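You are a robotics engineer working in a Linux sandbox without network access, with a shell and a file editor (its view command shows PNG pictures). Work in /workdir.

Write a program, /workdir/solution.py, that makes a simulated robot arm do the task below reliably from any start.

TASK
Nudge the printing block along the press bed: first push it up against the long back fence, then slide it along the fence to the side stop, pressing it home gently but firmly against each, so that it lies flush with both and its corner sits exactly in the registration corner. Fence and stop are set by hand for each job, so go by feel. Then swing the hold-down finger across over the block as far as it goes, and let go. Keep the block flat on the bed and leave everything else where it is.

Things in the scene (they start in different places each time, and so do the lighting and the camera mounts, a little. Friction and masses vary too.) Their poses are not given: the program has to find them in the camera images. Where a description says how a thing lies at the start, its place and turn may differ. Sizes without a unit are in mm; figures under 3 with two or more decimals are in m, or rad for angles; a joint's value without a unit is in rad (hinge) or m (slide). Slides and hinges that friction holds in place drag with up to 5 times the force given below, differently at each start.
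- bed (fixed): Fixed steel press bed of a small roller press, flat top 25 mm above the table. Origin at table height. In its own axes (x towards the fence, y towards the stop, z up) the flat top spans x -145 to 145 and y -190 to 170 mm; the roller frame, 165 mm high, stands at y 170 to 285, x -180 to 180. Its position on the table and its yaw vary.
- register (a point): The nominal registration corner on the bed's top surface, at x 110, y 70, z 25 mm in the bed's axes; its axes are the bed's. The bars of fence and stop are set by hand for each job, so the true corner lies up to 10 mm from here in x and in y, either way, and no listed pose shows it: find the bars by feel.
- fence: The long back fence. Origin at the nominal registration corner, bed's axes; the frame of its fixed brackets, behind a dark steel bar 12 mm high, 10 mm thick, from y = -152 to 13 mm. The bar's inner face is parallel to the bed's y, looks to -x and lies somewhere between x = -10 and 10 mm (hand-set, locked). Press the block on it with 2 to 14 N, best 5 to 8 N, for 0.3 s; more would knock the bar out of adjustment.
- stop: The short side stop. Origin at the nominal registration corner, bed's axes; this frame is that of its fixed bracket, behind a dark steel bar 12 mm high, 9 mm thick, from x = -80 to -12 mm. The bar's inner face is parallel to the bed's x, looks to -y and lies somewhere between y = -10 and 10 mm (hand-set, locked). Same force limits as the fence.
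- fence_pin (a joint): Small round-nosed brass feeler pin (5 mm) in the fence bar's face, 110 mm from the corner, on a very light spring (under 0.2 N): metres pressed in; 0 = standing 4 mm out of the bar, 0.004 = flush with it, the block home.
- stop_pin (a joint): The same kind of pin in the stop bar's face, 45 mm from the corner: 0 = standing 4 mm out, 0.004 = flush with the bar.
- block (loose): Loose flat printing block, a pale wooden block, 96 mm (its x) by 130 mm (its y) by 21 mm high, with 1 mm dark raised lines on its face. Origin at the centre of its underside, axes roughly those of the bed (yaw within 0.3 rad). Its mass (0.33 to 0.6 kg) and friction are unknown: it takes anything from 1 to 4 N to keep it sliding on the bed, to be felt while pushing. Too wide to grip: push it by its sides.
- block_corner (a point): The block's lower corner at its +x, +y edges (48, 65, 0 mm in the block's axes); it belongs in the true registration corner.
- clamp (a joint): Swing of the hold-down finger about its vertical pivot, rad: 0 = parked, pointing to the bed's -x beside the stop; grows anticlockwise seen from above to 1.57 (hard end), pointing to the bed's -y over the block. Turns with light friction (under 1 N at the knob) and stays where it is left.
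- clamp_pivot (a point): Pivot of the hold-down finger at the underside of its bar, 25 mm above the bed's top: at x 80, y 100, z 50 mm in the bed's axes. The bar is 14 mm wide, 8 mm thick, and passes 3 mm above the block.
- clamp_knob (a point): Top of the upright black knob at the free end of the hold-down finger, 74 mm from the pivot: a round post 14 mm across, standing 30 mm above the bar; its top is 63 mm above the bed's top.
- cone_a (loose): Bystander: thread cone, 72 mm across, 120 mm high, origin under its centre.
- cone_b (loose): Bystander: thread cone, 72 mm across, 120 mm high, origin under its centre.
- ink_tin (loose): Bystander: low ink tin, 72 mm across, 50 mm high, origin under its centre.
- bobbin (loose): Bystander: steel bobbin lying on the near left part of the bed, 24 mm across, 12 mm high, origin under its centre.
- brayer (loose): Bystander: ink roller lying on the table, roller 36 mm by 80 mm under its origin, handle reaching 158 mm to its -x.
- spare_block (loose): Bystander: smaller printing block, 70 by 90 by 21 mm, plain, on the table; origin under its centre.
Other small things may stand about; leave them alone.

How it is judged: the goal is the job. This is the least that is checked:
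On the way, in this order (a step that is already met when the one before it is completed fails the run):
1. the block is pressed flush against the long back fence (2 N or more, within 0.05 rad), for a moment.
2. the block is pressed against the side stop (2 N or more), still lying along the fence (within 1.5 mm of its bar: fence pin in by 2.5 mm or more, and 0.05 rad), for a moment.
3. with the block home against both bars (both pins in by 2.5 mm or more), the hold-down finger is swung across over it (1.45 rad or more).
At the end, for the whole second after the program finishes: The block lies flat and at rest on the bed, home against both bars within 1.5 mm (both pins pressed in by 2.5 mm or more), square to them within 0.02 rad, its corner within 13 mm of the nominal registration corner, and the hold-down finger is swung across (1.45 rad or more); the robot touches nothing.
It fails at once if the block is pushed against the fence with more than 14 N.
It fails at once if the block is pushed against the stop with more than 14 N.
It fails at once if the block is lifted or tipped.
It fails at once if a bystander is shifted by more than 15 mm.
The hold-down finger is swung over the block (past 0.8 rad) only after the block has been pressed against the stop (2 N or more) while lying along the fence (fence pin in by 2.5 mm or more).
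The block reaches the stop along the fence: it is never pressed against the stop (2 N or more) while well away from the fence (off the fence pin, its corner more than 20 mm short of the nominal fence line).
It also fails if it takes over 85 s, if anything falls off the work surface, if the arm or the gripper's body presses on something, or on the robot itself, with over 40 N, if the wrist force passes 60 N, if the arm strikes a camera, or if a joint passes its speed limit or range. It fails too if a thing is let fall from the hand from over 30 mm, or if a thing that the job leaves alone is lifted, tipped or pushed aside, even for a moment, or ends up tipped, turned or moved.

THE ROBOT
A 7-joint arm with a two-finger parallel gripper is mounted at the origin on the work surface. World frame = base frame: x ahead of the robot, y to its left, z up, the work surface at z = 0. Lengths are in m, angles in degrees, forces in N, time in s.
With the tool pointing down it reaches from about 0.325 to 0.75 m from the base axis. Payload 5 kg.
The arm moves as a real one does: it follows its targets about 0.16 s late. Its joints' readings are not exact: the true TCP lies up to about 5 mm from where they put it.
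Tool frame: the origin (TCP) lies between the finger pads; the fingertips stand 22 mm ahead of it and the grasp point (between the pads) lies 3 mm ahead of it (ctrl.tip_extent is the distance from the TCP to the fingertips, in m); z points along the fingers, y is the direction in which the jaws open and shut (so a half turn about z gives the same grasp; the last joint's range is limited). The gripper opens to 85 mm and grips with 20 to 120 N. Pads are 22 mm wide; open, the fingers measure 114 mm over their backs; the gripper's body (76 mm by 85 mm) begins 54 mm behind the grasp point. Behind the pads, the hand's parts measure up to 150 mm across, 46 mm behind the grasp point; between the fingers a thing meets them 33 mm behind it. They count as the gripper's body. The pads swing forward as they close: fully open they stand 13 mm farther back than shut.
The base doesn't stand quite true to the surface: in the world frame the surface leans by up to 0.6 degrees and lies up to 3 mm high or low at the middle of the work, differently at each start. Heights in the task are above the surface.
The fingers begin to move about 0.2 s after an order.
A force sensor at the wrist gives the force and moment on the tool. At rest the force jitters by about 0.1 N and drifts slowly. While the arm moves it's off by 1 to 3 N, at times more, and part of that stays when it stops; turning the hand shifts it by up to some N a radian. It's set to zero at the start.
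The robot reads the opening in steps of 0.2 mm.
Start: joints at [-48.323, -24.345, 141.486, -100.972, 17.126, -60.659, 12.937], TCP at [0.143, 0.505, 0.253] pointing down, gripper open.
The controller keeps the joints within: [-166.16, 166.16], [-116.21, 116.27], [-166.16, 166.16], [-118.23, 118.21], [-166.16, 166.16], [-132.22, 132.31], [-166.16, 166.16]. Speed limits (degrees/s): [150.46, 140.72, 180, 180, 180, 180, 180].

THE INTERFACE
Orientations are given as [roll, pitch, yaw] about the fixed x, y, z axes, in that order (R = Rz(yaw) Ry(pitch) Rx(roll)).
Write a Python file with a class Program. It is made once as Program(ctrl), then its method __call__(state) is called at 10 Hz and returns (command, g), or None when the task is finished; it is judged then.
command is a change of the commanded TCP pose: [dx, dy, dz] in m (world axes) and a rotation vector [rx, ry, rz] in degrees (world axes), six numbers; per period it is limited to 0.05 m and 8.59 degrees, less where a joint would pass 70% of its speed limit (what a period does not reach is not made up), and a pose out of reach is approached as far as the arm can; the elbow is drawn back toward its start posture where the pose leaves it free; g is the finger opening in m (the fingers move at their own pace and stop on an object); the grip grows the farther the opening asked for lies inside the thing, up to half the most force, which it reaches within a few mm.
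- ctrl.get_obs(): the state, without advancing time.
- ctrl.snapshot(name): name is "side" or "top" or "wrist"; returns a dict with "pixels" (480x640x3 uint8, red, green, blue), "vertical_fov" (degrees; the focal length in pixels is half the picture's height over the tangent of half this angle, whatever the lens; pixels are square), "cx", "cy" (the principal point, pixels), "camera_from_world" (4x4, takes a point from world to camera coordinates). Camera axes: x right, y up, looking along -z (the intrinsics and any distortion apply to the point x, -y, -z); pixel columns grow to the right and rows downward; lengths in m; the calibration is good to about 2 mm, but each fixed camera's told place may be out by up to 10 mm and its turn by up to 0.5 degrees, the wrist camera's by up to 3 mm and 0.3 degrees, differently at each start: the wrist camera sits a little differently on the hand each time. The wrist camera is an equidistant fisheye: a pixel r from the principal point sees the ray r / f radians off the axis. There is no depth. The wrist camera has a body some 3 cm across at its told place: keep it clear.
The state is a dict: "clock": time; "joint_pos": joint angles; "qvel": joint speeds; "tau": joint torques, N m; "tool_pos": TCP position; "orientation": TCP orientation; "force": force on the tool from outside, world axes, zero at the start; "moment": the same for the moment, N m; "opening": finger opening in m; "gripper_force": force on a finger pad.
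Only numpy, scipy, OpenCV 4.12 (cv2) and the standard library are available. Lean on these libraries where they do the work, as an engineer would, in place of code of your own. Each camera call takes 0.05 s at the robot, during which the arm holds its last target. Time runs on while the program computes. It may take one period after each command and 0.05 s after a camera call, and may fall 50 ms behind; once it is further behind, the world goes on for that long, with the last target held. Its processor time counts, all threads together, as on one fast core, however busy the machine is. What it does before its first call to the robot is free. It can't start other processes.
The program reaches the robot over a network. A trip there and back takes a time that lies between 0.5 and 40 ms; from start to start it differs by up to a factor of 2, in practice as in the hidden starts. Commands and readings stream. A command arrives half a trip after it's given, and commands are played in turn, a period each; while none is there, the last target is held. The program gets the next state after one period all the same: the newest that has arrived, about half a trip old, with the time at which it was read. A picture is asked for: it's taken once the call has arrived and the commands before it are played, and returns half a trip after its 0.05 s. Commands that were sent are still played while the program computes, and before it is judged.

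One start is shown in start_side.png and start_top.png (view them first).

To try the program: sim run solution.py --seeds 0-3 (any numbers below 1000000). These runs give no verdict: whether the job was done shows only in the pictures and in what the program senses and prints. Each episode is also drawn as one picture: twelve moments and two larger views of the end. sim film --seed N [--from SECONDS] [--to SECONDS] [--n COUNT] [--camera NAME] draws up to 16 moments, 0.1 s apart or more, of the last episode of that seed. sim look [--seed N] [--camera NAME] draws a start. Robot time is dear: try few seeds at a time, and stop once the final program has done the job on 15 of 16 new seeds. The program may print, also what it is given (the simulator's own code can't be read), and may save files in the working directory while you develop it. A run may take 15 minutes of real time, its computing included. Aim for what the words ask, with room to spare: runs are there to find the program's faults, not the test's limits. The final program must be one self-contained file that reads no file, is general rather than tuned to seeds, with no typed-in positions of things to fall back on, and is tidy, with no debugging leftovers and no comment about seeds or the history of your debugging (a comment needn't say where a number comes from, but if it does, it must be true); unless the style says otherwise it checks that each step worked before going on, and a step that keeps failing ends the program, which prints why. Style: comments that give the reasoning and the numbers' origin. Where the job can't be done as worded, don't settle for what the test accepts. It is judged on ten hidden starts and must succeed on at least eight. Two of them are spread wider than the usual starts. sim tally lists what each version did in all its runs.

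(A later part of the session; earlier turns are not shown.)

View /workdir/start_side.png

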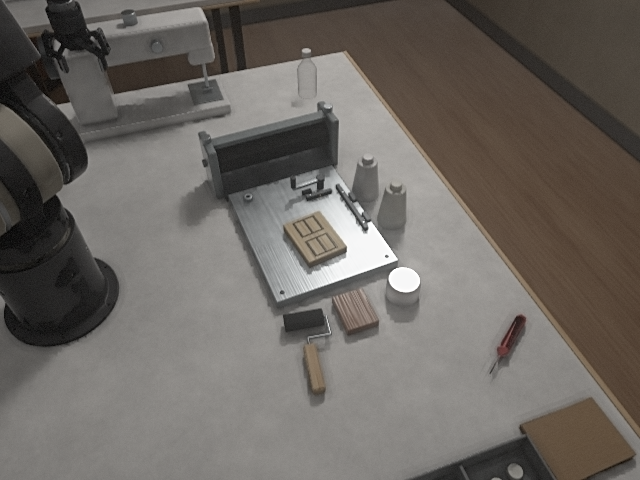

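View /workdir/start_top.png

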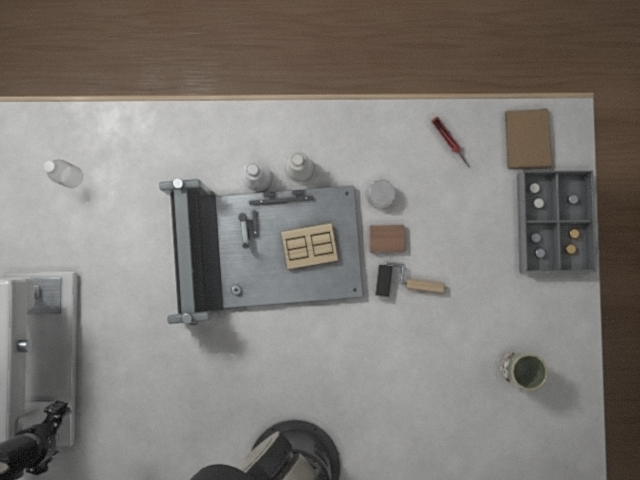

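```bash
cd /workdir; cat > ctl.py <<'E'

PERIOD = 0.1
FORWARD, LEFT, UP = np.eye(3)
BLOCK_HALF = np.array([48, 65, 0]) * MM
REGISTER = np.array([110, 70, 0]) * MM
PIVOT = np.array([80, 100, 0]) * MM
KNOB_ARM, KNOB_RADIUS, KNOB_TOP = 74 * MM, 7 * MM, 63 * MM
SHOULDER = np.array([0, 0, 0.363])
WRIST_TO_TCP = 0.351
MIN_WRIST_REACH = 0.515
PUSH_HEIGHT = 20 * MM
CLEAR_HEIGHT = 95 * MM
PUSH_OPENING, CUP_OPENING, KNOB_OPENING = 70 * MM, 82 * MM, 4 * MM
CUP_YAW = np.radians(35)
PRESS = 6.0
GAIN = 0.4 * MM

class StepFailed(Exception):
    pass


def knob_at(angle):
    return PIVOT - KNOB_ARM * np.array([np.cos(angle), np.sin(angle), 0])


class Program:
    def __init__(self, ctrl):
        self.ctrl = ctrl
        self.opening = PUSH_OPENING
        self.steps = self.job()

    def __call__(self, state):
        self.state = state
        try:
            return next(self.steps), self.opening
        except StopIteration:
            return None

    def hand_pose(self, nose, yaw, level_tips=True):
        point = self.bed.world(nose)
        upright = Rotation.from_euler("xyz", [np.pi, 0, self.bed.yaw + yaw])
        heading = self.bed.yaw + yaw if level_tips else np.arctan2(point[1], point[0])
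        axis = np.array([-np.sin(heading), np.cos(heading), 0])
        tip = self.ctrl.tip_extent - 13 * MM * (self.opening / 0.085) ** 2
        offset = np.array([11 * MM, 0, tip - 11 * MM])
        leans = np.radians(np.arange(0, 30, 2))
        turns = Rotation.from_rotvec(leans[:, None] * axis) * upright
        reach = np.linalg.norm(point - turns.apply(offset + WRIST_TO_TCP * UP) - SHOULDER, axis=1)
        lean = np.interp(MIN_WRIST_REACH, np.maximum.accumulate(reach), leans)
        rot = Rotation.from_rotvec(lean * axis) * upright
        return point - rot.apply(offset), rot

    def command(self, pos, rot):
        change = np.r_[pos - self.pos, (rot * self.rot.inv()).as_rotvec(degrees=True)]
        self.pos, self.rot = pos, rot
        return change

    def wait(self, seconds):
        for _ in range(round(seconds / PERIOD)):
            yield np.zeros(6)

    def travel(self, nose, yaw, speed=0.15, level_tips=True, guard=None):
        pos, rot = self.hand_pose(nose, yaw, level_tips)
        polar = lambda p: np.array([np.hypot(p[0], p[1]), np.arctan2(p[1], p[0]), p[2]])
        start, end, start_rot = polar(self.pos), polar(pos), self.rot
        turn = (rot * start_rot.inv()).as_rotvec()
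        n = int(max(np.linalg.norm(pos - self.pos) / speed, np.linalg.norm(turn) / 0.8) / PERIOD) + 4
        for u in (1 - np.cos(np.pi * np.arange(1, n + 1) / n)) / 2:
            r, a, z = start + u * (end - start)
            yield self.command(np.array([r * np.cos(a), r * np.sin(a), z]), Rotation.from_rotvec(u * turn) * start_rot)
        self.nose, self.yaw, self.level_tips = np.array(nose, float), yaw, level_tips

    def nudge(self, shift):
        self.nose = self.nose + shift
        return self.command(*self.hand_pose(self.nose, self.yaw, self.level_tips))

    def tare(self):
        yield from self.wait(0.4)
        readings = []
        for _ in range(4):
            yield np.zeros(6)
            readings.append(self.state["force"])
        self.bias = np.mean(readings, 0)

    def push(self):
        return (self.bias - self.state["force"]) @ self.bed.axes

    def land(self, nose, yaw, level_tips=True):
        yield from self.travel([*nose[:2], CLEAR_HEIGHT], yaw, level_tips=level_tips)
        yield from self.travel(nose, yaw, 0.05, level_tips)
        yield from self.tare()

    def lift(self, back):
        yield from self.travel(self.nose + back, self.yaw, 0.03, self.level_tips)
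        yield from self.travel([*self.nose[:2], CLEAR_HEIGHT], self.yaw, 0.12, self.level_tips)

    def look(self):
        yield from self.travel([-0.015, -0.01, 0.21], 0, 0.2, False)
        yield from self.wait(0.5)
        view = View(self.ctrl, "wrist")
        block = search(view, BLOCK_MARKS, self.bed.world([0.03, -0.03, 0]), self.bed.yaw + np.arange(-0.48, 0.5, 0.06), 80, 2.5)
        block, s1 = refine(view, BLOCK_MARKS, block, 1, True)
        guess = np.r_[self.bed.origin[:2], block.origin[2]]
        bed = search(view, BED_MARKS[:4], guess, self.bed.yaw + np.arange(-0.03, 0.031, 0.01), 36, 1.5)
        bed, s2 = refine(view, BED_MARKS[:4], bed, 1)
        print('look %.1f'%self.state['clock'], s1, s2, bed.origin*1e3, bed.yaw, 'shift', (bed.origin-self.bed.origin)*1e3, bed.yaw-self.bed.yaw, 'block', bed.local(block.origin)*1e3, block.yaw-bed.yaw)
        self.bed = bed
        self.block = Frame(bed.local(block.origin), block.yaw - bed.yaw)

    def press(self, axis, target, far, side=None):
        held = 0
        while held < 6:
            f = self.push()
            err = target - f @ axis
            held = held + 1 if abs(err) < 1.2 else 0
            if self.nose @ axis > far:
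                raise StepFailed("no bar")
            yield self.nudge(axis * GAIN * err * PERIOD + (side() if side else 0))

    def carry(self, axis, near, side=None):
        drag = []
        while self.nose @ axis < near and self.push() @ axis < 8:
            left = near - self.nose @ axis
            yield self.nudge(axis * min(0.012, 0.003 + 1.5*left) * PERIOD + (side() if side else 0))
            drag.append(self.push() @ axis)
        print('drag', np.median(drag[-10:]))
        return np.clip(np.median(drag[-10:]), 1, 4)

    def job(self):
        self.pos = np.array(self.state["tool_pos"])
        self.rot = Rotation.from_euler("xyz", self.state["orientation"], degrees=True)
        view = View(self.ctrl, "top")
        block, s1 = refine(view, BLOCK_MARKS, search(view, BLOCK_MARKS, [.52, 0, BED_TOP], np.arange(-1, 1, .06), 330, 3), 1.5)
        self.bed, s2 = refine(view, BED_MARKS, search(view, BED_MARKS, block.world([0, .06, 0]), block.yaw + np.arange(-.45, .45, .02), 100, 2.5), 1.5)
        print('top',s1,s2,self.bed.local(block.origin)*1e3,block.yaw-self.bed.yaw)
        yield from self.look()
        face = self.block.world([-0.048, 0, PUSH_HEIGHT])
        yield from self.land(face - FORWARD * (0.009 + 0.043 * abs(np.tan(self.block.yaw))), 0)
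        yield from self.touch()
        drag = yield from self.carry(FORWARD, -0.001)
        yield from self.press(FORWARD, drag + PRESS, 0.032)
        print('fence', self.state['clock'], self.nose*1e3)
        yield from self.lift(-0.006 * FORWARD)
        self.opening = CUP_OPENING
        yield from self.look()
        corner = self.block.world([-0.048, -0.065, PUSH_HEIGHT])
        cup = CUP_OPENING / 2 * np.array([np.sin(CUP_YAW), np.cos(CUP_YAW), 0])
        yield from self.land(corner + cup - [0.007, 0.008, 0], CUP_YAW)
        yield from self.press(FORWARD, 4, corner[0] + cup[0] + 0.008)
        print('cup', self.state['clock'], (self.nose-corner-cup)*1e3)
        side = lambda: FORWARD * GAIN * 0.6 * (2.5 - self.push()[0]) * PERIOD
        drag = yield from self.carry(LEFT, 0.055 - 0.130 + cup[1], side)
        yield from self.press(LEFT, drag + PRESS, 0.088 - 0.130 + cup[1], side)
        print('stop', self.state['clock'], (self.nose-cup+2*BLOCK_HALF)*1e3)
        View(self.ctrl, "wrist")
        yield from self.lift(-0.007 * (FORWARD + LEFT))
        self.opening = KNOB_OPENING
        yield from self.look()
        def behind(a):
            return knob_at(a) - KNOB_RADIUS * np.array([np.sin(a), -np.cos(a), 0]) + UP * (KNOB_TOP - 0.005)
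        a = -0.12
        yield from self.land(behind(a), a - np.pi / 2, False)
        while a < 1.75:
            f = self.push() @ [np.sin(a), -np.cos(a), 0]
            if f > 9: break
            a += (0.3 if a < 1.42 else 0.05) * PERIOD
            self.yaw = a - np.pi / 2
            yield self.nudge(behind(a) - self.nose)
        print('swing', self.state['clock'], a)
        View(self.ctrl, "wrist")
        yield from self.lift(-0.007 * FORWARD)
        yield from self.look()

    def touch(self):
        n0=self.nose.copy()
        while self.push()[2] > -2.5 and self.nose[2] > 0.0:
            yield self.nudge(-UP*0.0004)
        print('touch', self.nose*1e3, self.rot.as_euler('xyz',degrees=True))
        yield from self.travel(n0, 0, 0.03)
        yield from self.tare()
E
cat > devtail.py <<'E'

import pickle as _pk, time as _t
np.set_printoptions(precision=2,suppress=True,linewidth=200)
_P=Program
class _C:
    def __init__(s,c,o): s.c=c; s.o=o; s.tip_extent=c.tip_extent
    def get_obs(s): return s.c.get_obs()
    def snapshot(s,n):
        d=s.c.snapshot(n); s.o.snaps.append((n,d,s.o.state['clock'])); return d
class Program(_P):
    def __init__(s,c):
        s.log=[];s.snaps=[];_P.__init__(s,_C(c,s)); s.name='/workdir/d/r_%d.pkl'%_t.time_ns(); print(s.name)
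    def dump(s):
        _pk.dump((s.log,s.snaps),open(s.name,'wb'))
    def __call__(s,st):
        try: r=_P.__call__(s,st)
        except Exception as e:
            import traceback; print(traceback.format_exc()); r=None
        g=lambda n,d=None:getattr(s,n,d)
        s.log.append(dict(st,cmd=s.pos.copy(),nose=g('nose',np.zeros(3)),bias=g('bias',np.zeros(3)),bed=(s.bed.origin,s.bed.yaw) if g('bed') else (np.zeros(3),0)))
        if r is None:
            q=np.array([l['joint_pos'] for l in s.log]); print('qmin',q.min(0).round(),'qmax',q.max(0).round()); s.dump()
        elif len(s.log)%100==0 and False: s.dump()
        return r
E
cat vis.py ctl.py devtail.py > dev.py; sim run dev.py --seeds 1
```

```text
seed 1: ran (77.88 s, 0.53 s of it while the program computed)
  peaks (forces smoothed over 0.04 s; joint_speed as a share of its limit): {'wrist_N': 22.84, 'joint_speed': 0.29}
  printed:
    /workdir/d/r_1799218225324753732.pkl
    top 0.8911094069480896 0.9096585512161255 [ -2.23 -56.94   0.  ] -0.057359009240888104
    look 4.2 0.9551379084587097 0.8731552362442017 [536.35 -10.91  25.56] 0.27699908174915394 shift [ 10.71 -13.53   0.56] 0.007624046210562396 block [ -2.22 -56.49   0.  ] -0.05427021046146677
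    touch [-61.48 -53.89  10.4 ] [180.     4.64  15.87]
    drag 0.9620630088580363
    fence 26.7083 [ 20.11 -53.89  20.  ]
    look 29.8 0.9545786380767822 0.8724250197410583 [536.2  -10.93  25.35] 0.2766254607598966 shift [-0.15 -0.02 -0.21] -0.00037362098925736165 block [ 67.23 -53.42   0.  ] 0.0018599895539649913
    cup 44.7667 [ 0.31 -8.    0.  ]
    drag 1.668538266841911
    stop 57.0667 [116.17  70.85  20.  ]
    look 60.4 0.9616606831550598 0.8702133297920227 [536.38 -11.24  25.46] 0.2767638135567038 shift [ 0.18 -0.31  0.12] 0.00013835279680723955 block [66.63  7.27  0.  ] -0.0075961400124403
    swing 73.45 1.6049999999999975
    look 76.4 0.8269711136817932 0.9194340109825134 [536.1 -10.9  25.2] 0.277037198149938 shift [-0.28  0.34 -0.26] 0.00027338459323417164 block [66.77  7.36  0.  ] -0.0065878881958622015
    qmin [-151.  -52.  125. -112.   15.  -61.  -53.] qmax [-48. -22. 161. -90.  52. -32.  80.]
seed 1 drawn, picture: /workdir/pics/film_14_1.png
1 run
```

View /workdir/pics/film_14_1.png

```bash
cd /workdir; python3 -c "import matplotlib" ; cat > pl.py <<'E'
import pickle,sys,glob,numpy as np,cv2
from scipy.spatial.transform import Rotation as R
fs=sorted(glob.glob('d/r_*'))[-int(sys.argv[1]):]
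rows=[];pics=[]
for f in fs:
    log,sn=pickle.load(open(f,'rb'))
    t=np.array([l['clock'] for l in log]);A=[R.from_euler('z',l['bed'][1]).as_matrix() for l in log]
    F=np.array([(l['bias']-l['force'])@a for l,a in zip(log,A)]);E=np.array([(l['cmd']-l['tool_pos'])@a for l,a in zip(log,A)])*1e3
    H=360 if len(fs)<=4 else 220
    im=np.full((H,1900,3),255,'u1');X=lambda t:t*1900/max(60,log[-1]['clock']);Y=lambda v:H*(1-(v+5)/22)
    for v in range(-4,17,2): cv2.line(im,(0,int(Y(v))),(1900,int(Y(v))),(0,0,0) if v==0 else (220,)*3);cv2.putText(im,str(v),(0,int(Y(v))),0,.35,(0,0,0))
    for s in range(0,85,5): cv2.line(im,(int(X(s)),0),(int(X(s)),H),(220,)*3);cv2.putText(im,str(s),(int(X(s)),H-2),0,.4,(0,0,0))
    for k,c in enumerate([(0,0,255),(0,160,0),(255,0,0)]): cv2.polylines(im,[np.c_[X(t),Y(F[:,k])].astype('i4')],False,c,1,cv2.LINE_AA)
    cv2.putText(im,f[-12:],(40,14),0,.5,(0,0,0))
    rows.append(im);pics.append([d['pixels'][...,::-1] for n,d,c in sn if n=='wrist'])
    if len(sys.argv)>2:
        np.set_printoptions(precision=2,suppress=True,linewidth=200)
        for i in range(len(t)):
            if float(sys.argv[2])<t[i]<float(sys.argv[3]): print('%.1f'%t[i],log[i]['nose']*1e3,(log[i]['tool_pos']-log[i]['bed'][0])@A[i]*1e3,E[i],F[i])
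cv2.imwrite('m.png',np.vstack(rows))
p=pics[-1];p=p+[p[0]*0]*(-len(p)%3)
cv2.imwrite('m2.png',np.vstack([np.hstack(p[i:i+3]) for i in range(0,len(p),3)]))
E
python3 pl.py 1 8 28
```

View /workdir/m.png

View /workdir/m2.png

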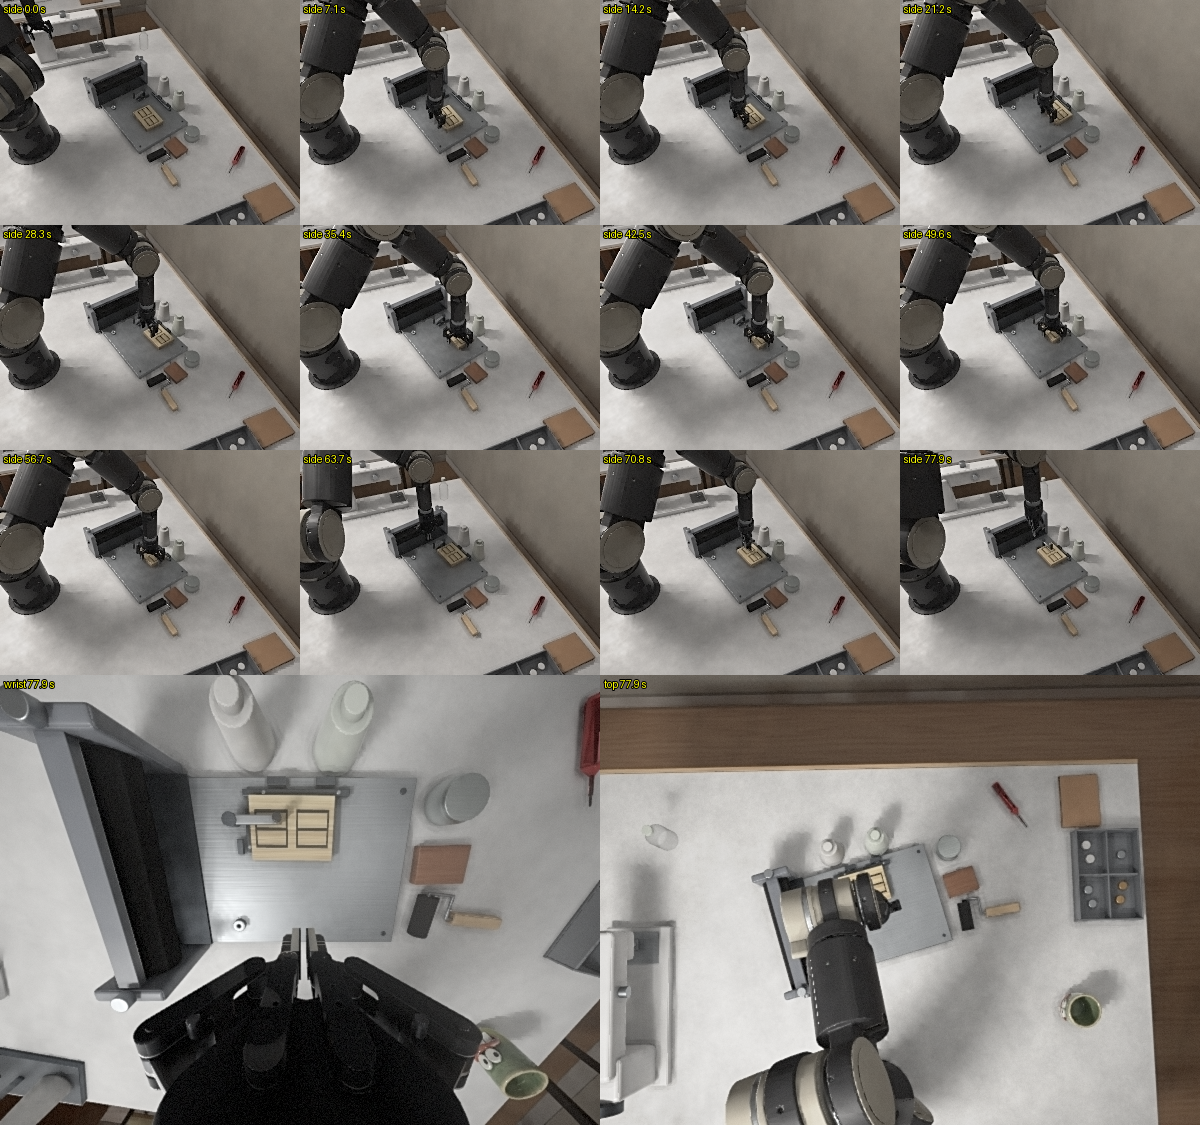

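```text
8.0 [-61.48 -53.89  20.  ] [-72.13 -53.67  23.41] [-0.15 -0.22 -0.36] [ 0.67 -0.21 -0.48]
8.1 [-61.48 -53.89  19.6 ] [-72.21 -53.67  23.32] [-0.07 -0.22 -0.67] [-0.05  0.12 -0.  ]
8.2 [-61.48 -53.89  19.2 ] [-72.2  -53.65  23.29] [-0.07 -0.24 -1.04] [ 0.05 -0.12  0.15]
8.3 [-61.48 -53.89  18.8 ] [-72.14 -53.63  23.09] [-0.14 -0.26 -1.24] [ 0.15 -0.21 -0.29]
8.4 [-61.48 -53.89  18.4 ] [-72.11 -53.61  22.73] [-0.17 -0.28 -1.28] [-0.1   0.01 -0.15]
8.5 [-61.48 -53.89  18.  ] [-72.18 -53.63  22.28] [-0.1  -0.26 -1.23] [ 0.08  0.12 -0.08]
8.6 [-61.48 -53.89  17.6 ] [-72.27 -53.68  21.84] [-0.01 -0.2  -1.18] [ 0.05 -0.34  0.13]
8.7 [-61.48 -53.89  17.2 ] [-72.23 -53.66  21.46] [-0.04 -0.23 -1.21] [0.2  0.12 0.14]
8.8 [-61.48 -53.89  16.8 ] [-72.19 -53.68  21.09] [-0.09 -0.21 -1.24] [-0.14 -0.25  0.06]
8.9 [-61.48 -53.89  16.4 ] [-72.2  -53.68  20.71] [-0.07 -0.21 -1.26] [ 0.48 -0.1   0.3 ]
9.0 [-61.48 -53.89  16.  ] [-72.19 -53.64  20.31] [-0.08 -0.25 -1.26] [ 0.36 -0.19  0.43]
9.1 [-61.48 -53.89  15.6 ] [-72.22 -53.67  19.91] [-0.06 -0.21 -1.25] [0.1  0.28 0.14]
9.2 [-61.48 -53.89  15.2 ] [-72.17 -53.67  19.52] [-0.1  -0.22 -1.26] [ 0.11  0.06 -0.24]
9.3 [-61.48 -53.89  14.8 ] [-72.21 -53.66  19.1 ] [-0.07 -0.23 -1.24] [-0.1  -0.33  0.17]
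9.4 [-61.48 -53.89  14.4 ] [-72.21 -53.65  18.7 ] [-0.06 -0.24 -1.24] [ 0.01 -0.43  0.1 ]
9.5 [-61.48 -53.89  14.  ] [-72.2  -53.66  18.31] [-0.07 -0.23 -1.25] [ 0.08 -0.02  0.21]
9.6 [-61.48 -53.89  13.6 ] [-72.2  -53.67  17.91] [-0.07 -0.22 -1.25] [ 0.01 -0.36 -0.12]
9.7 [-61.48 -53.89  13.2 ] [-72.22 -53.62  17.5 ] [-0.05 -0.27 -1.24] [-0.27 -0.29 -0.17]
9.8 [-61.48 -53.89  12.8 ] [-72.18 -53.65  17.12] [-0.09 -0.24 -1.26] [ 0.01  0.04 -0.32]
9.9 [-61.48 -53.89  12.4 ] [-72.23 -53.67  16.72] [-0.05 -0.22 -1.25] [ 0.29 -0.14  0.1 ]
10.0 [-61.48 -53.89  12.  ] [-72.22 -53.65  16.31] [-0.05 -0.24 -1.24] [ 0.14 -0.12  0.24]
10.1 [-61.48 -53.89  11.6 ] [-72.22 -53.67  15.91] [-0.06 -0.22 -1.25] [ 0.25 -0.15 -0.24]
10.2 [-61.48 -53.89  11.2 ] [-72.21 -53.65  15.51] [-0.07 -0.24 -1.24] [-0.14  0.03 -0.23]
10.3 [-61.48 -53.89  10.8 ] [-72.19 -53.65  15.13] [-0.08 -0.24 -1.26] [-0.24  0.21  0.22]
10.4 [-61.48 -53.89  10.4 ] [-72.19 -53.66  14.72] [-0.08 -0.23 -1.26] [-0.14  0.06  0.06]
10.5 [-61.48 -53.89  10.4 ] [-72.19 -53.66  14.35] [-0.08 -0.23 -0.41] [ -0.12  -0.72 -10.25]
10.6 [-61.48 -53.89  10.4 ] [-72.15 -53.72  14.21] [-0.13 -0.17  1.06] [  1.73  -3.74 -22.49]
10.7 [-61.48 -53.89  10.4 ] [-72.18 -53.7   14.22] [-0.1  -0.19  2.98] [  1.99  -3.57 -22.12]
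10.8 [-61.48 -53.89  10.4 ] [-72.1  -53.64  14.5 ] [-0.17 -0.25  4.82] [ 3.01  0.28 -2.44]
10.9 [-61.48 -53.89  10.4 ] [-71.78 -53.75  15.71] [-0.5  -0.14  5.53] [-0.71 -0.34  0.05]
11.0 [-61.48 -53.89  10.4 ] [-72.05 -54.    17.99] [-0.23  0.12  4.58] [0.25 0.07 0.48]
11.1 [-61.48 -53.89  10.4 ] [-71.76 -53.76  20.45] [-0.52 -0.13  2.6 ] [ 0.12 -0.19  0.07]
11.2 [-61.48 -53.89  20.  ] [-71.47 -53.34  22.31] [-0.8  -0.55  0.74] [ 0.07  0.08 -0.22]
11.3 [-61.48 -53.89  20.  ] [-71.5  -53.31  23.21] [-0.77 -0.58 -0.16] [ 0.07 -0.13  0.31]
11.4 [-61.48 -53.89  20.  ] [-71.82 -53.43  23.34] [-0.46 -0.46 -0.3 ] [-0.28  0.22  0.82]
11.5 [-61.48 -53.89  20.  ] [-71.96 -53.53  23.37] [-0.32 -0.36 -0.32] [-0.24  0.42  0.42]
11.6 [-61.48 -53.89  20.  ] [-72.09 -53.58  23.34] [-0.19 -0.31 -0.29] [0.09 0.09 0.32]
11.7 [-61.48 -53.89  20.  ] [-72.19 -53.63  23.29] [-0.09 -0.26 -0.25] [-0.16  0.32  0.53]
11.8 [-61.48 -53.89  20.  ] [-72.22 -53.68  23.29] [-0.06 -0.2  -0.24] [-0.    0.14  0.61]
11.9 [-61.48 -53.89  20.  ] [-72.2  -53.66  23.28] [-0.08 -0.23 -0.23] [-0.15  0.17  0.41]
12.0 [-60.28 -53.89  20.  ] [-72.24 -53.69  23.28] [ 1.15 -0.2  -0.27] [-0.01  0.17 -0.12]
12.1 [-59.08 -53.89  20.  ] [-72.2  -53.69  23.3 ] [ 2.3  -0.2  -0.32] [0.19 0.18 0.02]
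12.2 [-57.88 -53.89  20.  ] [-72.08 -53.75  23.27] [ 3.37 -0.14 -0.34] [ 0.12 -0.35 -0.47]
12.3 [-56.68 -53.89  20.  ] [-71.02 -54.17  23.18] [ 3.51  0.28 -0.28] [-0.13 -0.18 -0.3 ]
12.4 [-55.48 -53.89  20.  ] [-69.94 -54.04  23.06] [ 3.61  0.15 -0.2 ] [ 0.51 -0.08 -0.8 ]
12.5 [-54.28 -53.89  20.  ] [-68.75 -53.63  22.98] [ 3.62 -0.26 -0.15] [ 0.51 -0.74 -1.4 ]
12.6 [-53.08 -53.89  20.  ] [-67.24 -53.53  23.05] [ 3.29 -0.36 -0.27] [ 0.07 -0.8  -0.64]
12.7 [-51.88 -53.89  20.  ] [-65.84 -53.68  23.14] [ 3.09 -0.21 -0.38] [ 0.4  -0.16 -1.23]
12.8 [-50.68 -53.89  20.  ] [-64.6  -53.73  23.11] [ 3.03 -0.16 -0.39] [ 0.29 -0.68 -0.21]
12.9 [-49.48 -53.89  20.  ] [-63.37 -53.71  23.02] [ 2.99 -0.18 -0.34] [-0.41 -0.26 -0.12]
13.0 [-48.28 -53.89  20.  ] [-62.26 -53.69  22.96] [ 3.07 -0.2  -0.32] [ 1.11  0.67 -0.83]
13.1 [-47.08 -53.89  20.  ] [-61.03 -53.74  22.92] [ 3.04 -0.15 -0.32] [ 0.73 -0.7  -0.7 ]
13.2 [-45.88 -53.89  20.  ] [-59.78 -53.71  22.91] [ 2.98 -0.18 -0.34] [ 0.81 -0.13 -0.97]
13.3 [-44.68 -53.89  20.  ] [-58.53 -53.66  22.88] [ 2.92 -0.23 -0.35] [ 0.08 -0.45 -0.12]
13.4 [-43.48 -53.89  20.  ] [-57.32 -53.67  22.85] [ 2.9  -0.22 -0.35] [0.91 0.28 0.17]
13.5 [-42.28 -53.89  20.  ] [-56.12 -53.66  22.79] [ 2.89 -0.23 -0.34] [ 0.74 -0.37 -0.49]
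13.6 [-41.08 -53.89  20.  ] [-54.93 -53.68  22.76] [ 2.89 -0.21 -0.34] [0.62 0.33 0.17]
13.7 [-39.88 -53.89  20.  ] [-53.75 -53.64  22.72] [ 2.9  -0.24 -0.33] [ 0.86 -0.24  0.38]
13.8 [-38.68 -53.89  20.  ] [-52.57 -53.65  22.68] [ 2.92 -0.23 -0.34] [0.43 0.12 0.59]
13.9 [-37.48 -53.89  20.  ] [-51.35 -53.63  22.65] [ 2.89 -0.26 -0.34] [ 0.73 -0.26  0.47]
14.0 [-36.28 -53.89  20.  ] [-50.17 -53.64  22.61] [ 2.9  -0.25 -0.34] [ 0.65 -0.02  0.44]
14.1 [-35.08 -53.89  20.  ] [-48.95 -53.64  22.58] [ 2.87 -0.24 -0.34] [ 0.75 -0.16  0.02]
14.2 [-33.88 -53.89  20.  ] [-47.78 -53.64  22.54] [ 2.9  -0.25 -0.34] [ 0.72 -0.31 -0.2 ]
14.3 [-32.68 -53.89  20.  ] [-46.59 -53.67  22.51] [ 2.9  -0.22 -0.33] [ 0.86 -0.33  0.34]
14.4 [-31.48 -53.89  20.  ] [-45.42 -53.67  22.5 ] [ 2.93 -0.22 -0.32] [ 1.09 -0.74  0.53]
14.5 [-30.28 -53.89  20.  ] [-44.08 -53.55  22.66] [ 2.79 -0.34 -0.47] [ 0.92 -1.    1.11]
14.6 [-29.08 -53.89  20.  ] [-42.2  -53.51  22.89] [ 2.12 -0.38 -0.7 ] [ 0.42 -0.69  0.38]
14.7 [-27.88 -53.89  20.  ] [-41.05 -53.26  22.73] [ 2.16 -0.63 -0.54] [ 0.88 -0.32 -1.14]
14.8 [-26.68 -53.89  20.  ] [-40.29 -53.13  22.37] [ 2.6  -0.76 -0.18] [ 1.04 -0.19 -0.9 ]
14.9 [-25.48 -53.89  20.  ] [-39.32 -53.14  22.15] [ 2.84 -0.75  0.03] [ 1.25 -0.61 -1.44]
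15.0 [-24.28 -53.89  20.  ] [-38.17 -53.32  22.2 ] [ 2.88 -0.57 -0.02] [0.99 0.18 0.12]
15.1 [-23.08 -53.89  20.  ] [-36.95 -53.5   22.32] [ 2.87 -0.39 -0.14] [1.14 0.33 0.31]
15.2 [-21.88 -53.89  20.  ] [-35.74 -53.54  22.41] [ 2.86 -0.35 -0.23] [1.23 0.03 0.92]
15.3 [-20.68 -53.89  20.  ] [-34.54 -53.6   22.46] [ 2.85 -0.29 -0.27] [ 0.91 -0.66  1.13]
15.4 [-19.48 -53.89  20.  ] [-33.37 -53.58  22.44] [ 2.88 -0.31 -0.26] [ 0.61 -0.13 -0.12]
15.5 [-18.28 -53.89  20.  ] [-32.19 -53.62  22.42] [ 2.9  -0.27 -0.23] [ 0.66 -0.51 -0.32]
15.6 [-17.08 -53.89  20.  ] [-31.   -53.66  22.43] [ 2.91 -0.23 -0.25] [ 1.06 -0.21  0.59]
15.7 [-15.88 -53.89  20.  ] [-29.83 -53.67  22.41] [ 2.95 -0.22 -0.23] [ 1.4  -0.49  0.91]
15.8 [-14.68 -53.89  20.  ] [-28.59 -53.65  22.43] [ 2.91 -0.24 -0.25] [ 0.68 -0.64  1.03]
15.9 [-13.48 -53.89  20.  ] [-27.41 -53.66  22.44] [ 2.92 -0.23 -0.26] [ 1.02 -0.74  0.85]
16.0 [-12.28 -53.89  20.  ] [-26.22 -53.65  22.43] [ 2.93 -0.24 -0.24] [1.18 0.12 0.37]
16.1 [-11.08 -53.89  20.  ] [-24.98 -53.65  22.44] [ 2.89 -0.24 -0.26] [1.68 0.34 0.57]
16.2 [ -9.88 -53.89  20.  ] [-23.8  -53.65  22.44] [ 2.92 -0.24 -0.26] [ 1.31 -0.33  0.66]
16.3 [ -8.68 -53.89  20.  ] [-22.58 -53.68  22.44] [ 2.9  -0.21 -0.26] [ 0.68 -0.8   0.46]
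16.4 [ -7.48 -53.89  20.  ] [-21.4  -53.65  22.44] [ 2.91 -0.24 -0.26] [ 0.94 -0.18  0.51]
16.5 [ -6.28 -53.89  20.  ] [-20.17 -53.66  22.44] [ 2.89 -0.23 -0.25] [ 1.37 -0.07  0.79]
16.6 [ -5.19 -53.89  20.  ] [-19.01 -53.67  22.43] [ 2.81 -0.22 -0.25] [ 0.81 -0.27  0.5 ]
16.7 [ -4.26 -53.89  20.  ] [-17.79 -53.65  22.44] [ 2.52 -0.24 -0.26] [ 1.02 -0.47  0.51]
16.8 [ -3.47 -53.89  20.  ] [-16.73 -53.7   22.42] [ 2.26 -0.19 -0.23] [ 1.09 -0.57  0.16]
16.9 [ -2.8  -53.89  20.  ] [-15.74 -53.67  22.4 ] [ 1.93 -0.22 -0.22] [ 0.83 -0.13  0.15]
17.0 [ -2.23 -53.89  20.  ] [-14.84 -53.68  22.43] [ 1.61 -0.21 -0.25] [ 0.98 -0.19  0.29]
17.1 [ -1.75 -53.89  20.  ] [-14.12 -53.68  22.43] [ 1.37 -0.2  -0.25] [ 0.95 -0.38  0.3 ]
17.2 [ -1.34 -53.89  20.  ] [-13.5  -53.72  22.45] [ 1.17 -0.17 -0.26] [ 0.94 -1.06  0.58]
17.3 [ -0.99 -53.89  20.  ] [-12.92 -53.73  22.49] [ 0.94 -0.16 -0.3 ] [ 0.65 -0.44  0.75]
17.4 [ -0.74 -53.89  20.  ] [-12.48 -53.79  22.51] [ 0.74 -0.1  -0.33] [ 0.97 -0.42  0.82]
17.5 [ -0.49 -53.89  20.  ] [-12.09 -53.84  22.52] [ 0.6  -0.05 -0.34] [ 0.64 -0.46  0.84]
17.6 [ -0.25 -53.89  20.  ] [-11.81 -53.96  22.56] [ 0.56  0.07 -0.37] [ 1.04 -0.82  0.38]
17.7 [  0.   -53.89  20.  ] [-11.55 -53.99  22.58] [ 0.55  0.1  -0.39] [ 0.63 -0.83  0.75]
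17.8 [  0.25 -53.89  20.  ] [-11.27 -54.03  22.61] [ 0.53  0.14 -0.43] [ 0.76 -0.46  0.04]
17.9 [  0.5  -53.89  20.  ] [-11.02 -53.93  22.57] [ 0.53  0.04 -0.39] [ 0.76 -0.27 -1.12]
18.0 [  0.74 -53.89  20.  ] [-10.78 -53.82  22.52] [ 0.52 -0.07 -0.34] [ 1.09 -0.42 -1.02]
18.1 [  0.98 -53.89  20.  ] [-10.53 -53.74  22.51] [ 0.51 -0.15 -0.32] [ 0.88 -0.4  -1.25]
18.2 [  1.22 -53.89  20.  ] [-10.33 -53.73  22.45] [ 0.55 -0.16 -0.27] [ 1.19 -0.35 -1.13]
18.3 [  1.45 -53.89  20.  ] [-10.07 -53.68  22.46] [ 0.52 -0.21 -0.27] [ 1.09 -0.02 -1.37]
18.4 [  1.69 -53.89  20.  ] [ -9.81 -53.63  22.45] [ 0.5  -0.26 -0.27] [ 1.14  0.08 -1.48]
18.5 [  1.91 -53.89  20.  ] [ -9.58 -53.65  22.44] [ 0.49 -0.24 -0.26] [ 1.53 -0.26 -1.42]
18.6 [  2.14 -53.89  20.  ] [ -9.35 -53.63  22.45] [ 0.49 -0.26 -0.27] [ 1.16 -0.43 -1.2 ]
18.7 [  2.37 -53.89  20.  ] [ -9.13 -53.66  22.44] [ 0.49 -0.23 -0.26] [ 1.34  0.1  -1.36]
18.8 [  2.6  -53.89  20.  ] [ -8.91 -53.66  22.44] [ 0.52 -0.23 -0.26] [ 1.05 -0.14 -1.07]
18.9 [  2.84 -53.89  20.  ] [ -8.67 -53.66  22.44] [ 0.51 -0.23 -0.26] [ 1.1   0.16 -1.08]
19.0 [  3.07 -53.89  20.  ] [ -8.44 -53.63  22.44] [ 0.51 -0.26 -0.26] [ 1.25  0.12 -1.2 ]
19.1 [  3.29 -53.89  20.  ] [ -8.21 -53.68  22.43] [ 0.5  -0.21 -0.25] [ 1.44  0.22 -0.97]
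19.2 [  3.52 -53.89  20.  ] [ -7.97 -53.68  22.45] [ 0.49 -0.21 -0.26] [ 1.28  0.06 -1.01]
19.3 [  3.77 -53.89  20.  ] [ -7.74 -53.64  22.44] [ 0.51 -0.25 -0.26] [ 0.84  0.36 -0.99]
19.4 [  4.01 -53.89  20.  ] [ -7.5  -53.66  22.45] [ 0.51 -0.23 -0.27] [ 0.83  0.15 -0.72]
19.5 [  4.26 -53.89  20.  ] [ -7.3  -53.67  22.44] [ 0.56 -0.22 -0.26] [ 0.81  0.1  -0.71]
19.6 [  4.5  -53.89  20.  ] [ -7.03 -53.66  22.43] [ 0.52 -0.23 -0.25] [ 1.17  0.1  -0.59]
19.7 [  4.72 -53.89  20.  ] [ -6.81 -53.66  22.42] [ 0.53 -0.23 -0.24] [ 1.38  0.14 -0.78]
19.8 [  4.95 -53.89  20.  ] [ -6.56 -53.65  22.43] [ 0.52 -0.23 -0.24] [ 1.15  0.47 -0.64]
19.9 [  5.19 -53.89  20.  ] [ -6.32 -53.67  22.44] [ 0.51 -0.22 -0.26] [ 1.12  0.21 -0.27]
20.0 [  5.43 -53.89  20.  ] [ -6.09 -53.65  22.43] [ 0.51 -0.24 -0.25] [ 1.09 -0.06 -0.11]
20.1 [  5.66 -53.89  20.  ] [ -5.87 -53.63  22.43] [ 0.53 -0.26 -0.24] [ 1.13 -0.12  0.01]
20.2 [  5.9  -53.89  20.  ] [ -5.61 -53.64  22.44] [ 0.5  -0.25 -0.26] [ 1.12 -0.21 -0.1 ]
20.3 [  6.13 -53.89  20.  ] [ -5.36 -53.66  22.45] [ 0.49 -0.23 -0.26] [ 1.13 -0.08  0.3 ]
20.4 [  6.37 -53.89  20.  ] [ -5.17 -53.66  22.43] [ 0.54 -0.23 -0.25] [ 0.95 -0.2   0.35]
20.5 [  6.63 -53.89  20.  ] [ -4.89 -53.66  22.45] [ 0.52 -0.23 -0.27] [ 0.64 -0.13  0.37]
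20.6 [  6.86 -53.89  20.  ] [ -4.65 -53.64  22.44] [ 0.52 -0.25 -0.25] [1.1  0.16 0.41]
20.7 [  7.11 -53.89  20.  ] [ -4.43 -53.67  22.43] [ 0.55 -0.22 -0.25] [0.74 0.17 0.43]
20.8 [  7.35 -53.89  20.  ] [ -4.2  -53.68  22.44] [ 0.55 -0.21 -0.25] [1.15 0.28 0.13]
20.9 [  7.58 -53.89  20.  ] [ -3.95 -53.67  22.44] [ 0.52 -0.22 -0.25] [1.29 0.28 0.6 ]
21.0 [  7.82 -53.89  20.  ] [ -3.67 -53.65  22.45] [ 0.49 -0.24 -0.27] [ 0.86 -0.15  0.49]
21.1 [  8.06 -53.89  20.  ] [ -3.44 -53.66  22.45] [ 0.51 -0.23 -0.26] [0.95 0.14 0.52]
21.2 [  8.31 -53.89  20.  ] [ -3.21 -53.65  22.43] [ 0.52 -0.24 -0.25] [0.81 0.13 0.55]
21.3 [  8.56 -53.89  20.  ] [ -2.96 -53.63  22.42] [ 0.52 -0.26 -0.24] [0.8  0.05 0.38]
21.4 [  8.81 -53.89  20.  ] [ -2.74 -53.67  22.43] [ 0.55 -0.22 -0.25] [0.74 0.03 0.58]
21.5 [  9.05 -53.89  20.  ] [ -2.53 -53.65  22.43] [ 0.58 -0.24 -0.25] [ 0.99 -0.13  0.7 ]
21.6 [  9.29 -53.89  20.  ] [ -2.25 -53.66  22.44] [ 0.54 -0.23 -0.25] [ 1.   -0.06  0.04]
21.7 [  9.53 -53.89  20.  ] [ -2.   -53.64  22.45] [ 0.53 -0.25 -0.27] [ 0.99 -0.21  0.15]
21.8 [  9.78 -53.89  20.  ] [ -1.76 -53.66  22.44] [ 0.54 -0.22 -0.25] [ 0.7  -0.05  0.04]
21.9 [ 10.02 -53.89  20.  ] [ -1.5  -53.66  22.46] [ 0.52 -0.23 -0.28] [ 1.09 -0.13  0.4 ]
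22.0 [ 10.27 -53.89  20.  ] [ -1.29 -53.67  22.43] [ 0.56 -0.22 -0.25] [ 0.69 -0.28  0.55]
22.1 [ 10.53 -53.89  20.  ] [ -1.02 -53.66  22.44] [ 0.54 -0.23 -0.26] [ 0.63 -0.46  0.48]
22.2 [ 10.78 -53.89  20.  ] [ -0.75 -53.65  22.46] [ 0.53 -0.24 -0.28] [ 0.66 -0.24  0.52]
22.3 [ 11.03 -53.89  20.  ] [ -0.54 -53.62  22.42] [ 0.57 -0.26 -0.24] [ 0.67 -0.07  0.62]
22.4 [ 11.28 -53.89  20.  ] [ -0.26 -53.66  22.44] [ 0.54 -0.23 -0.26] [ 0.86 -0.34  0.48]
22.5 [ 11.52 -53.89  20.  ] [ -0.02 -53.65  22.43] [ 0.54 -0.24 -0.25] [ 0.91 -0.18  0.26]
22.6 [ 11.77 -53.89  20.  ] [  0.21 -53.65  22.43] [ 0.56 -0.24 -0.24] [ 0.68 -0.37  0.04]
22.7 [ 12.02 -53.89  20.  ] [  0.44 -53.68  22.43] [ 0.58 -0.21 -0.24] [ 0.85 -0.34  0.4 ]
22.8 [ 12.28 -53.89  20.  ] [  0.69 -53.68  22.43] [ 0.59 -0.21 -0.25] [ 0.52 -0.48  0.17]
22.9 [ 12.54 -53.89  20.  ] [  0.96 -53.66  22.45] [ 0.58 -0.23 -0.27] [ 0.47 -0.49  0.18]
23.0 [ 12.8  -53.89  20.  ] [  1.24 -53.66  22.45] [ 0.56 -0.23 -0.26] [ 0.53 -0.51  0.03]
23.1 [ 13.05 -53.89  20.  ] [  1.49 -53.65  22.44] [ 0.56 -0.24 -0.26] [ 0.76 -0.83  0.28]
23.2 [ 13.31 -53.89  20.  ] [  1.76 -53.62  22.46] [ 0.55 -0.27 -0.27] [ 0.46 -0.67  0.13]
23.3 [ 13.56 -53.89  20.  ] [  1.99 -53.68  22.45] [ 0.57 -0.21 -0.26] [ 0.71 -0.28  0.21]
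23.4 [ 13.81 -53.89  20.  ] [  2.26 -53.65  22.46] [ 0.55 -0.24 -0.27] [ 0.81 -0.43  0.09]
23.5 [ 14.07 -53.89  20.  ] [  2.51 -53.66  22.43] [ 0.56 -0.23 -0.25] [ 0.54 -0.45  0.26]
23.6 [ 14.32 -53.89  20.  ] [  2.76 -53.66  22.45] [ 0.56 -0.23 -0.26] [ 0.65 -0.55  0.26]
23.7 [ 14.59 -53.89  20.  ] [  2.99 -53.63  22.44] [ 0.6  -0.26 -0.25] [ 0.39 -0.37  0.49]
23.8 [ 14.84 -53.89  20.  ] [  3.26 -53.69  22.44] [ 0.58 -0.2  -0.26] [ 0.6  -0.15  0.31]
23.9 [ 15.1  -53.89  20.  ] [  3.53 -53.65  22.44] [ 0.56 -0.23 -0.25] [ 0.65 -0.42  0.48]
24.0 [ 15.36 -53.89  20.  ] [  3.79 -53.66  22.46] [ 0.57 -0.22 -0.27] [ 0.54 -0.62  0.33]
24.1 [ 15.61 -53.89  20.  ] [  4.06 -53.66  22.44] [ 0.55 -0.23 -0.26] [ 0.72 -0.43  0.65]
24.2 [ 15.85 -53.89  20.  ] [  4.28 -53.68  22.43] [ 0.58 -0.21 -0.25] [ 0.87 -0.33  0.31]
24.3 [ 16.1  -53.89  20.  ] [  4.55 -53.68  22.45] [ 0.55 -0.21 -0.27] [ 0.7  -0.28  0.39]
24.4 [ 16.35 -53.89  20.  ] [  4.8  -53.65  22.44] [ 0.55 -0.24 -0.25] [ 0.81 -0.57  0.67]
24.5 [ 16.61 -53.89  20.  ] [  5.05 -53.68  22.44] [ 0.56 -0.21 -0.25] [ 0.51 -0.49  0.67]
24.6 [ 16.87 -53.89  20.  ] [  5.28 -53.68  22.44] [ 0.59 -0.21 -0.25] [ 0.55 -0.37  0.49]
24.7 [ 17.12 -53.89  20.  ] [  5.55 -53.66  22.44] [ 0.56 -0.22 -0.26] [ 0.75 -0.65  0.73]
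24.8 [ 17.38 -53.89  20.  ] [  5.82 -53.65  22.44] [ 0.56 -0.24 -0.26] [ 0.43 -0.5   0.44]
24.9 [ 17.63 -53.89  20.  ] [  6.06 -53.66  22.43] [ 0.57 -0.23 -0.25] [ 0.77 -0.28  0.66]
25.0 [ 17.9  -53.89  20.  ] [  6.32 -53.66  22.44] [ 0.57 -0.23 -0.25] [ 0.39 -0.05  0.51]
25.1 [ 18.16 -53.89  20.  ] [  6.55 -53.68  22.43] [ 0.6  -0.21 -0.25] [ 0.46 -0.29  0.31]
25.2 [ 18.41 -53.89  20.  ] [  6.82 -53.66  22.43] [ 0.59 -0.23 -0.25] [ 0.66 -0.36  0.16]
25.3 [ 18.67 -53.89  20.  ] [  7.09 -53.66  22.43] [ 0.59 -0.23 -0.25] [ 0.45 -0.23  0.34]
25.4 [ 18.93 -53.89  20.  ] [  7.32 -53.69  22.43] [ 0.6  -0.2  -0.25] [ 0.67 -0.37  0.58]
25.5 [ 19.19 -53.89  20.  ] [  7.62 -53.65  22.43] [ 0.57 -0.24 -0.25] [ 0.34 -0.67  0.68]
25.6 [ 19.45 -53.89  20.  ] [  7.87 -53.67  22.44] [ 0.58 -0.22 -0.25] [ 0.58 -0.56  0.44]
25.7 [ 19.72 -53.89  20.  ] [  8.15 -53.66  22.45] [ 0.57 -0.23 -0.26] [ 0.26 -0.32  0.66]
25.8 [ 19.93 -53.89  20.  ] [  8.4  -53.65  22.45] [ 0.53 -0.24 -0.26] [ 1.62 -0.77  0.32]
25.9 [ 20.09 -53.89  20.  ] [  8.38 -53.67  22.41] [ 0.71 -0.22 -0.22] [ 3.1  -1.06 -1.73]
26.0 [ 20.16 -53.89  20.  ] [  8.43 -53.66  22.39] [ 0.73 -0.23 -0.21] [ 5.34 -1.69 -3.9 ]
26.1 [ 20.17 -53.89  20.  ] [  8.44 -53.68  22.39] [ 0.73 -0.21 -0.2 ] [ 6.7  -1.74 -5.4 ]
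26.2 [ 20.17 -53.89  20.  ] [  8.47 -53.66  22.38] [ 0.7  -0.23 -0.19] [ 6.96 -2.   -6.01]
26.3 [ 20.15 -53.89  20.  ] [  8.47 -53.69  22.39] [ 0.68 -0.2  -0.21] [ 7.51 -1.95 -6.13]
26.4 [ 20.12 -53.89  20.  ] [  8.44 -53.71  22.38] [ 0.69 -0.18 -0.19] [ 7.63 -2.16 -6.85]
26.5 [ 20.1  -53.89  20.  ] [  8.45 -53.69  22.36] [ 0.65 -0.2  -0.18] [ 7.51 -2.44 -7.76]
26.6 [ 20.11 -53.89  20.  ] [  8.47 -53.69  22.36] [ 0.64 -0.2  -0.17] [ 6.84 -1.96 -6.99]
26.7 [ 20.11 -53.89  20.  ] [  8.43 -53.69  22.33] [ 0.27 -0.2  -0.14] [ 6.11 -1.5  -6.31]
26.8 [ 20.11 -53.89  20.  ] [  8.45 -53.69  22.31] [-0.84 -0.21 -0.13] [ 4.9  -0.81 -5.68]
26.9 [ 20.11 -53.89  20.  ] [  8.43 -53.65  22.28] [-2.32 -0.24 -0.1 ] [ 4.49  0.2  -5.23]
27.0 [ 20.11 -53.89  20.  ] [  8.24 -53.87  22.13] [-3.63 -0.03  0.06] [-0.27 -0.56 -0.29]
27.1 [ 20.11 -53.89  20.  ] [  6.72 -54.17  22.05] [-3.2   0.28  0.14] [ 0.43  0.17 -0.35]
27.2 [ 20.11 -53.89  20.  ] [  5.2  -54.56  22.39] [-2.09  0.67 -0.21] [-0.06  0.1  -0.01]
27.3 [ 14.11 -53.89  20.  ] [  4.27 -54.35  22.75] [-1.16  0.46  1.27] [ 0.19 -0.06 -0.02]
27.4 [ 14.11 -53.89  20.  ] [  3.68 -53.95  22.92] [-0.57  0.06  6.42] [ 0.12 -0.56 -0.09]
27.5 [ 14.11 -53.89  20.  ] [  3.55 -53.29  23.51] [-0.44 -0.6  14.13] [-0.2   0.03 -0.25]
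27.6 [ 14.11 -53.89  20.  ] [  2.64 -53.2   26.73] [ 0.47 -0.69 21.36] [-0.44 -0.87 -0.53]
27.7 [ 14.11 -53.89  20.  ] [  2.49 -53.82  33.72] [ 0.62 -0.07 25.97] [ 0.06 -0.31 -0.38]
27.8 [ 14.11 -53.89  20.  ] [  3.05 -53.75  43.74] [ 0.06 -0.14 27.53] [ 1.92  0.05 -0.59]
27.9 [ 14.11 -53.89  20.  ] [  3.41 -53.47  55.29] [-0.3  -0.42 26.43] [ 0.71 -0.03  0.08]
Traceback (most recent call last):
  File "<string>", line 1, in <module>
    import matplotlib
ModuleNotFoundError: No module named 'matplotlib'
```

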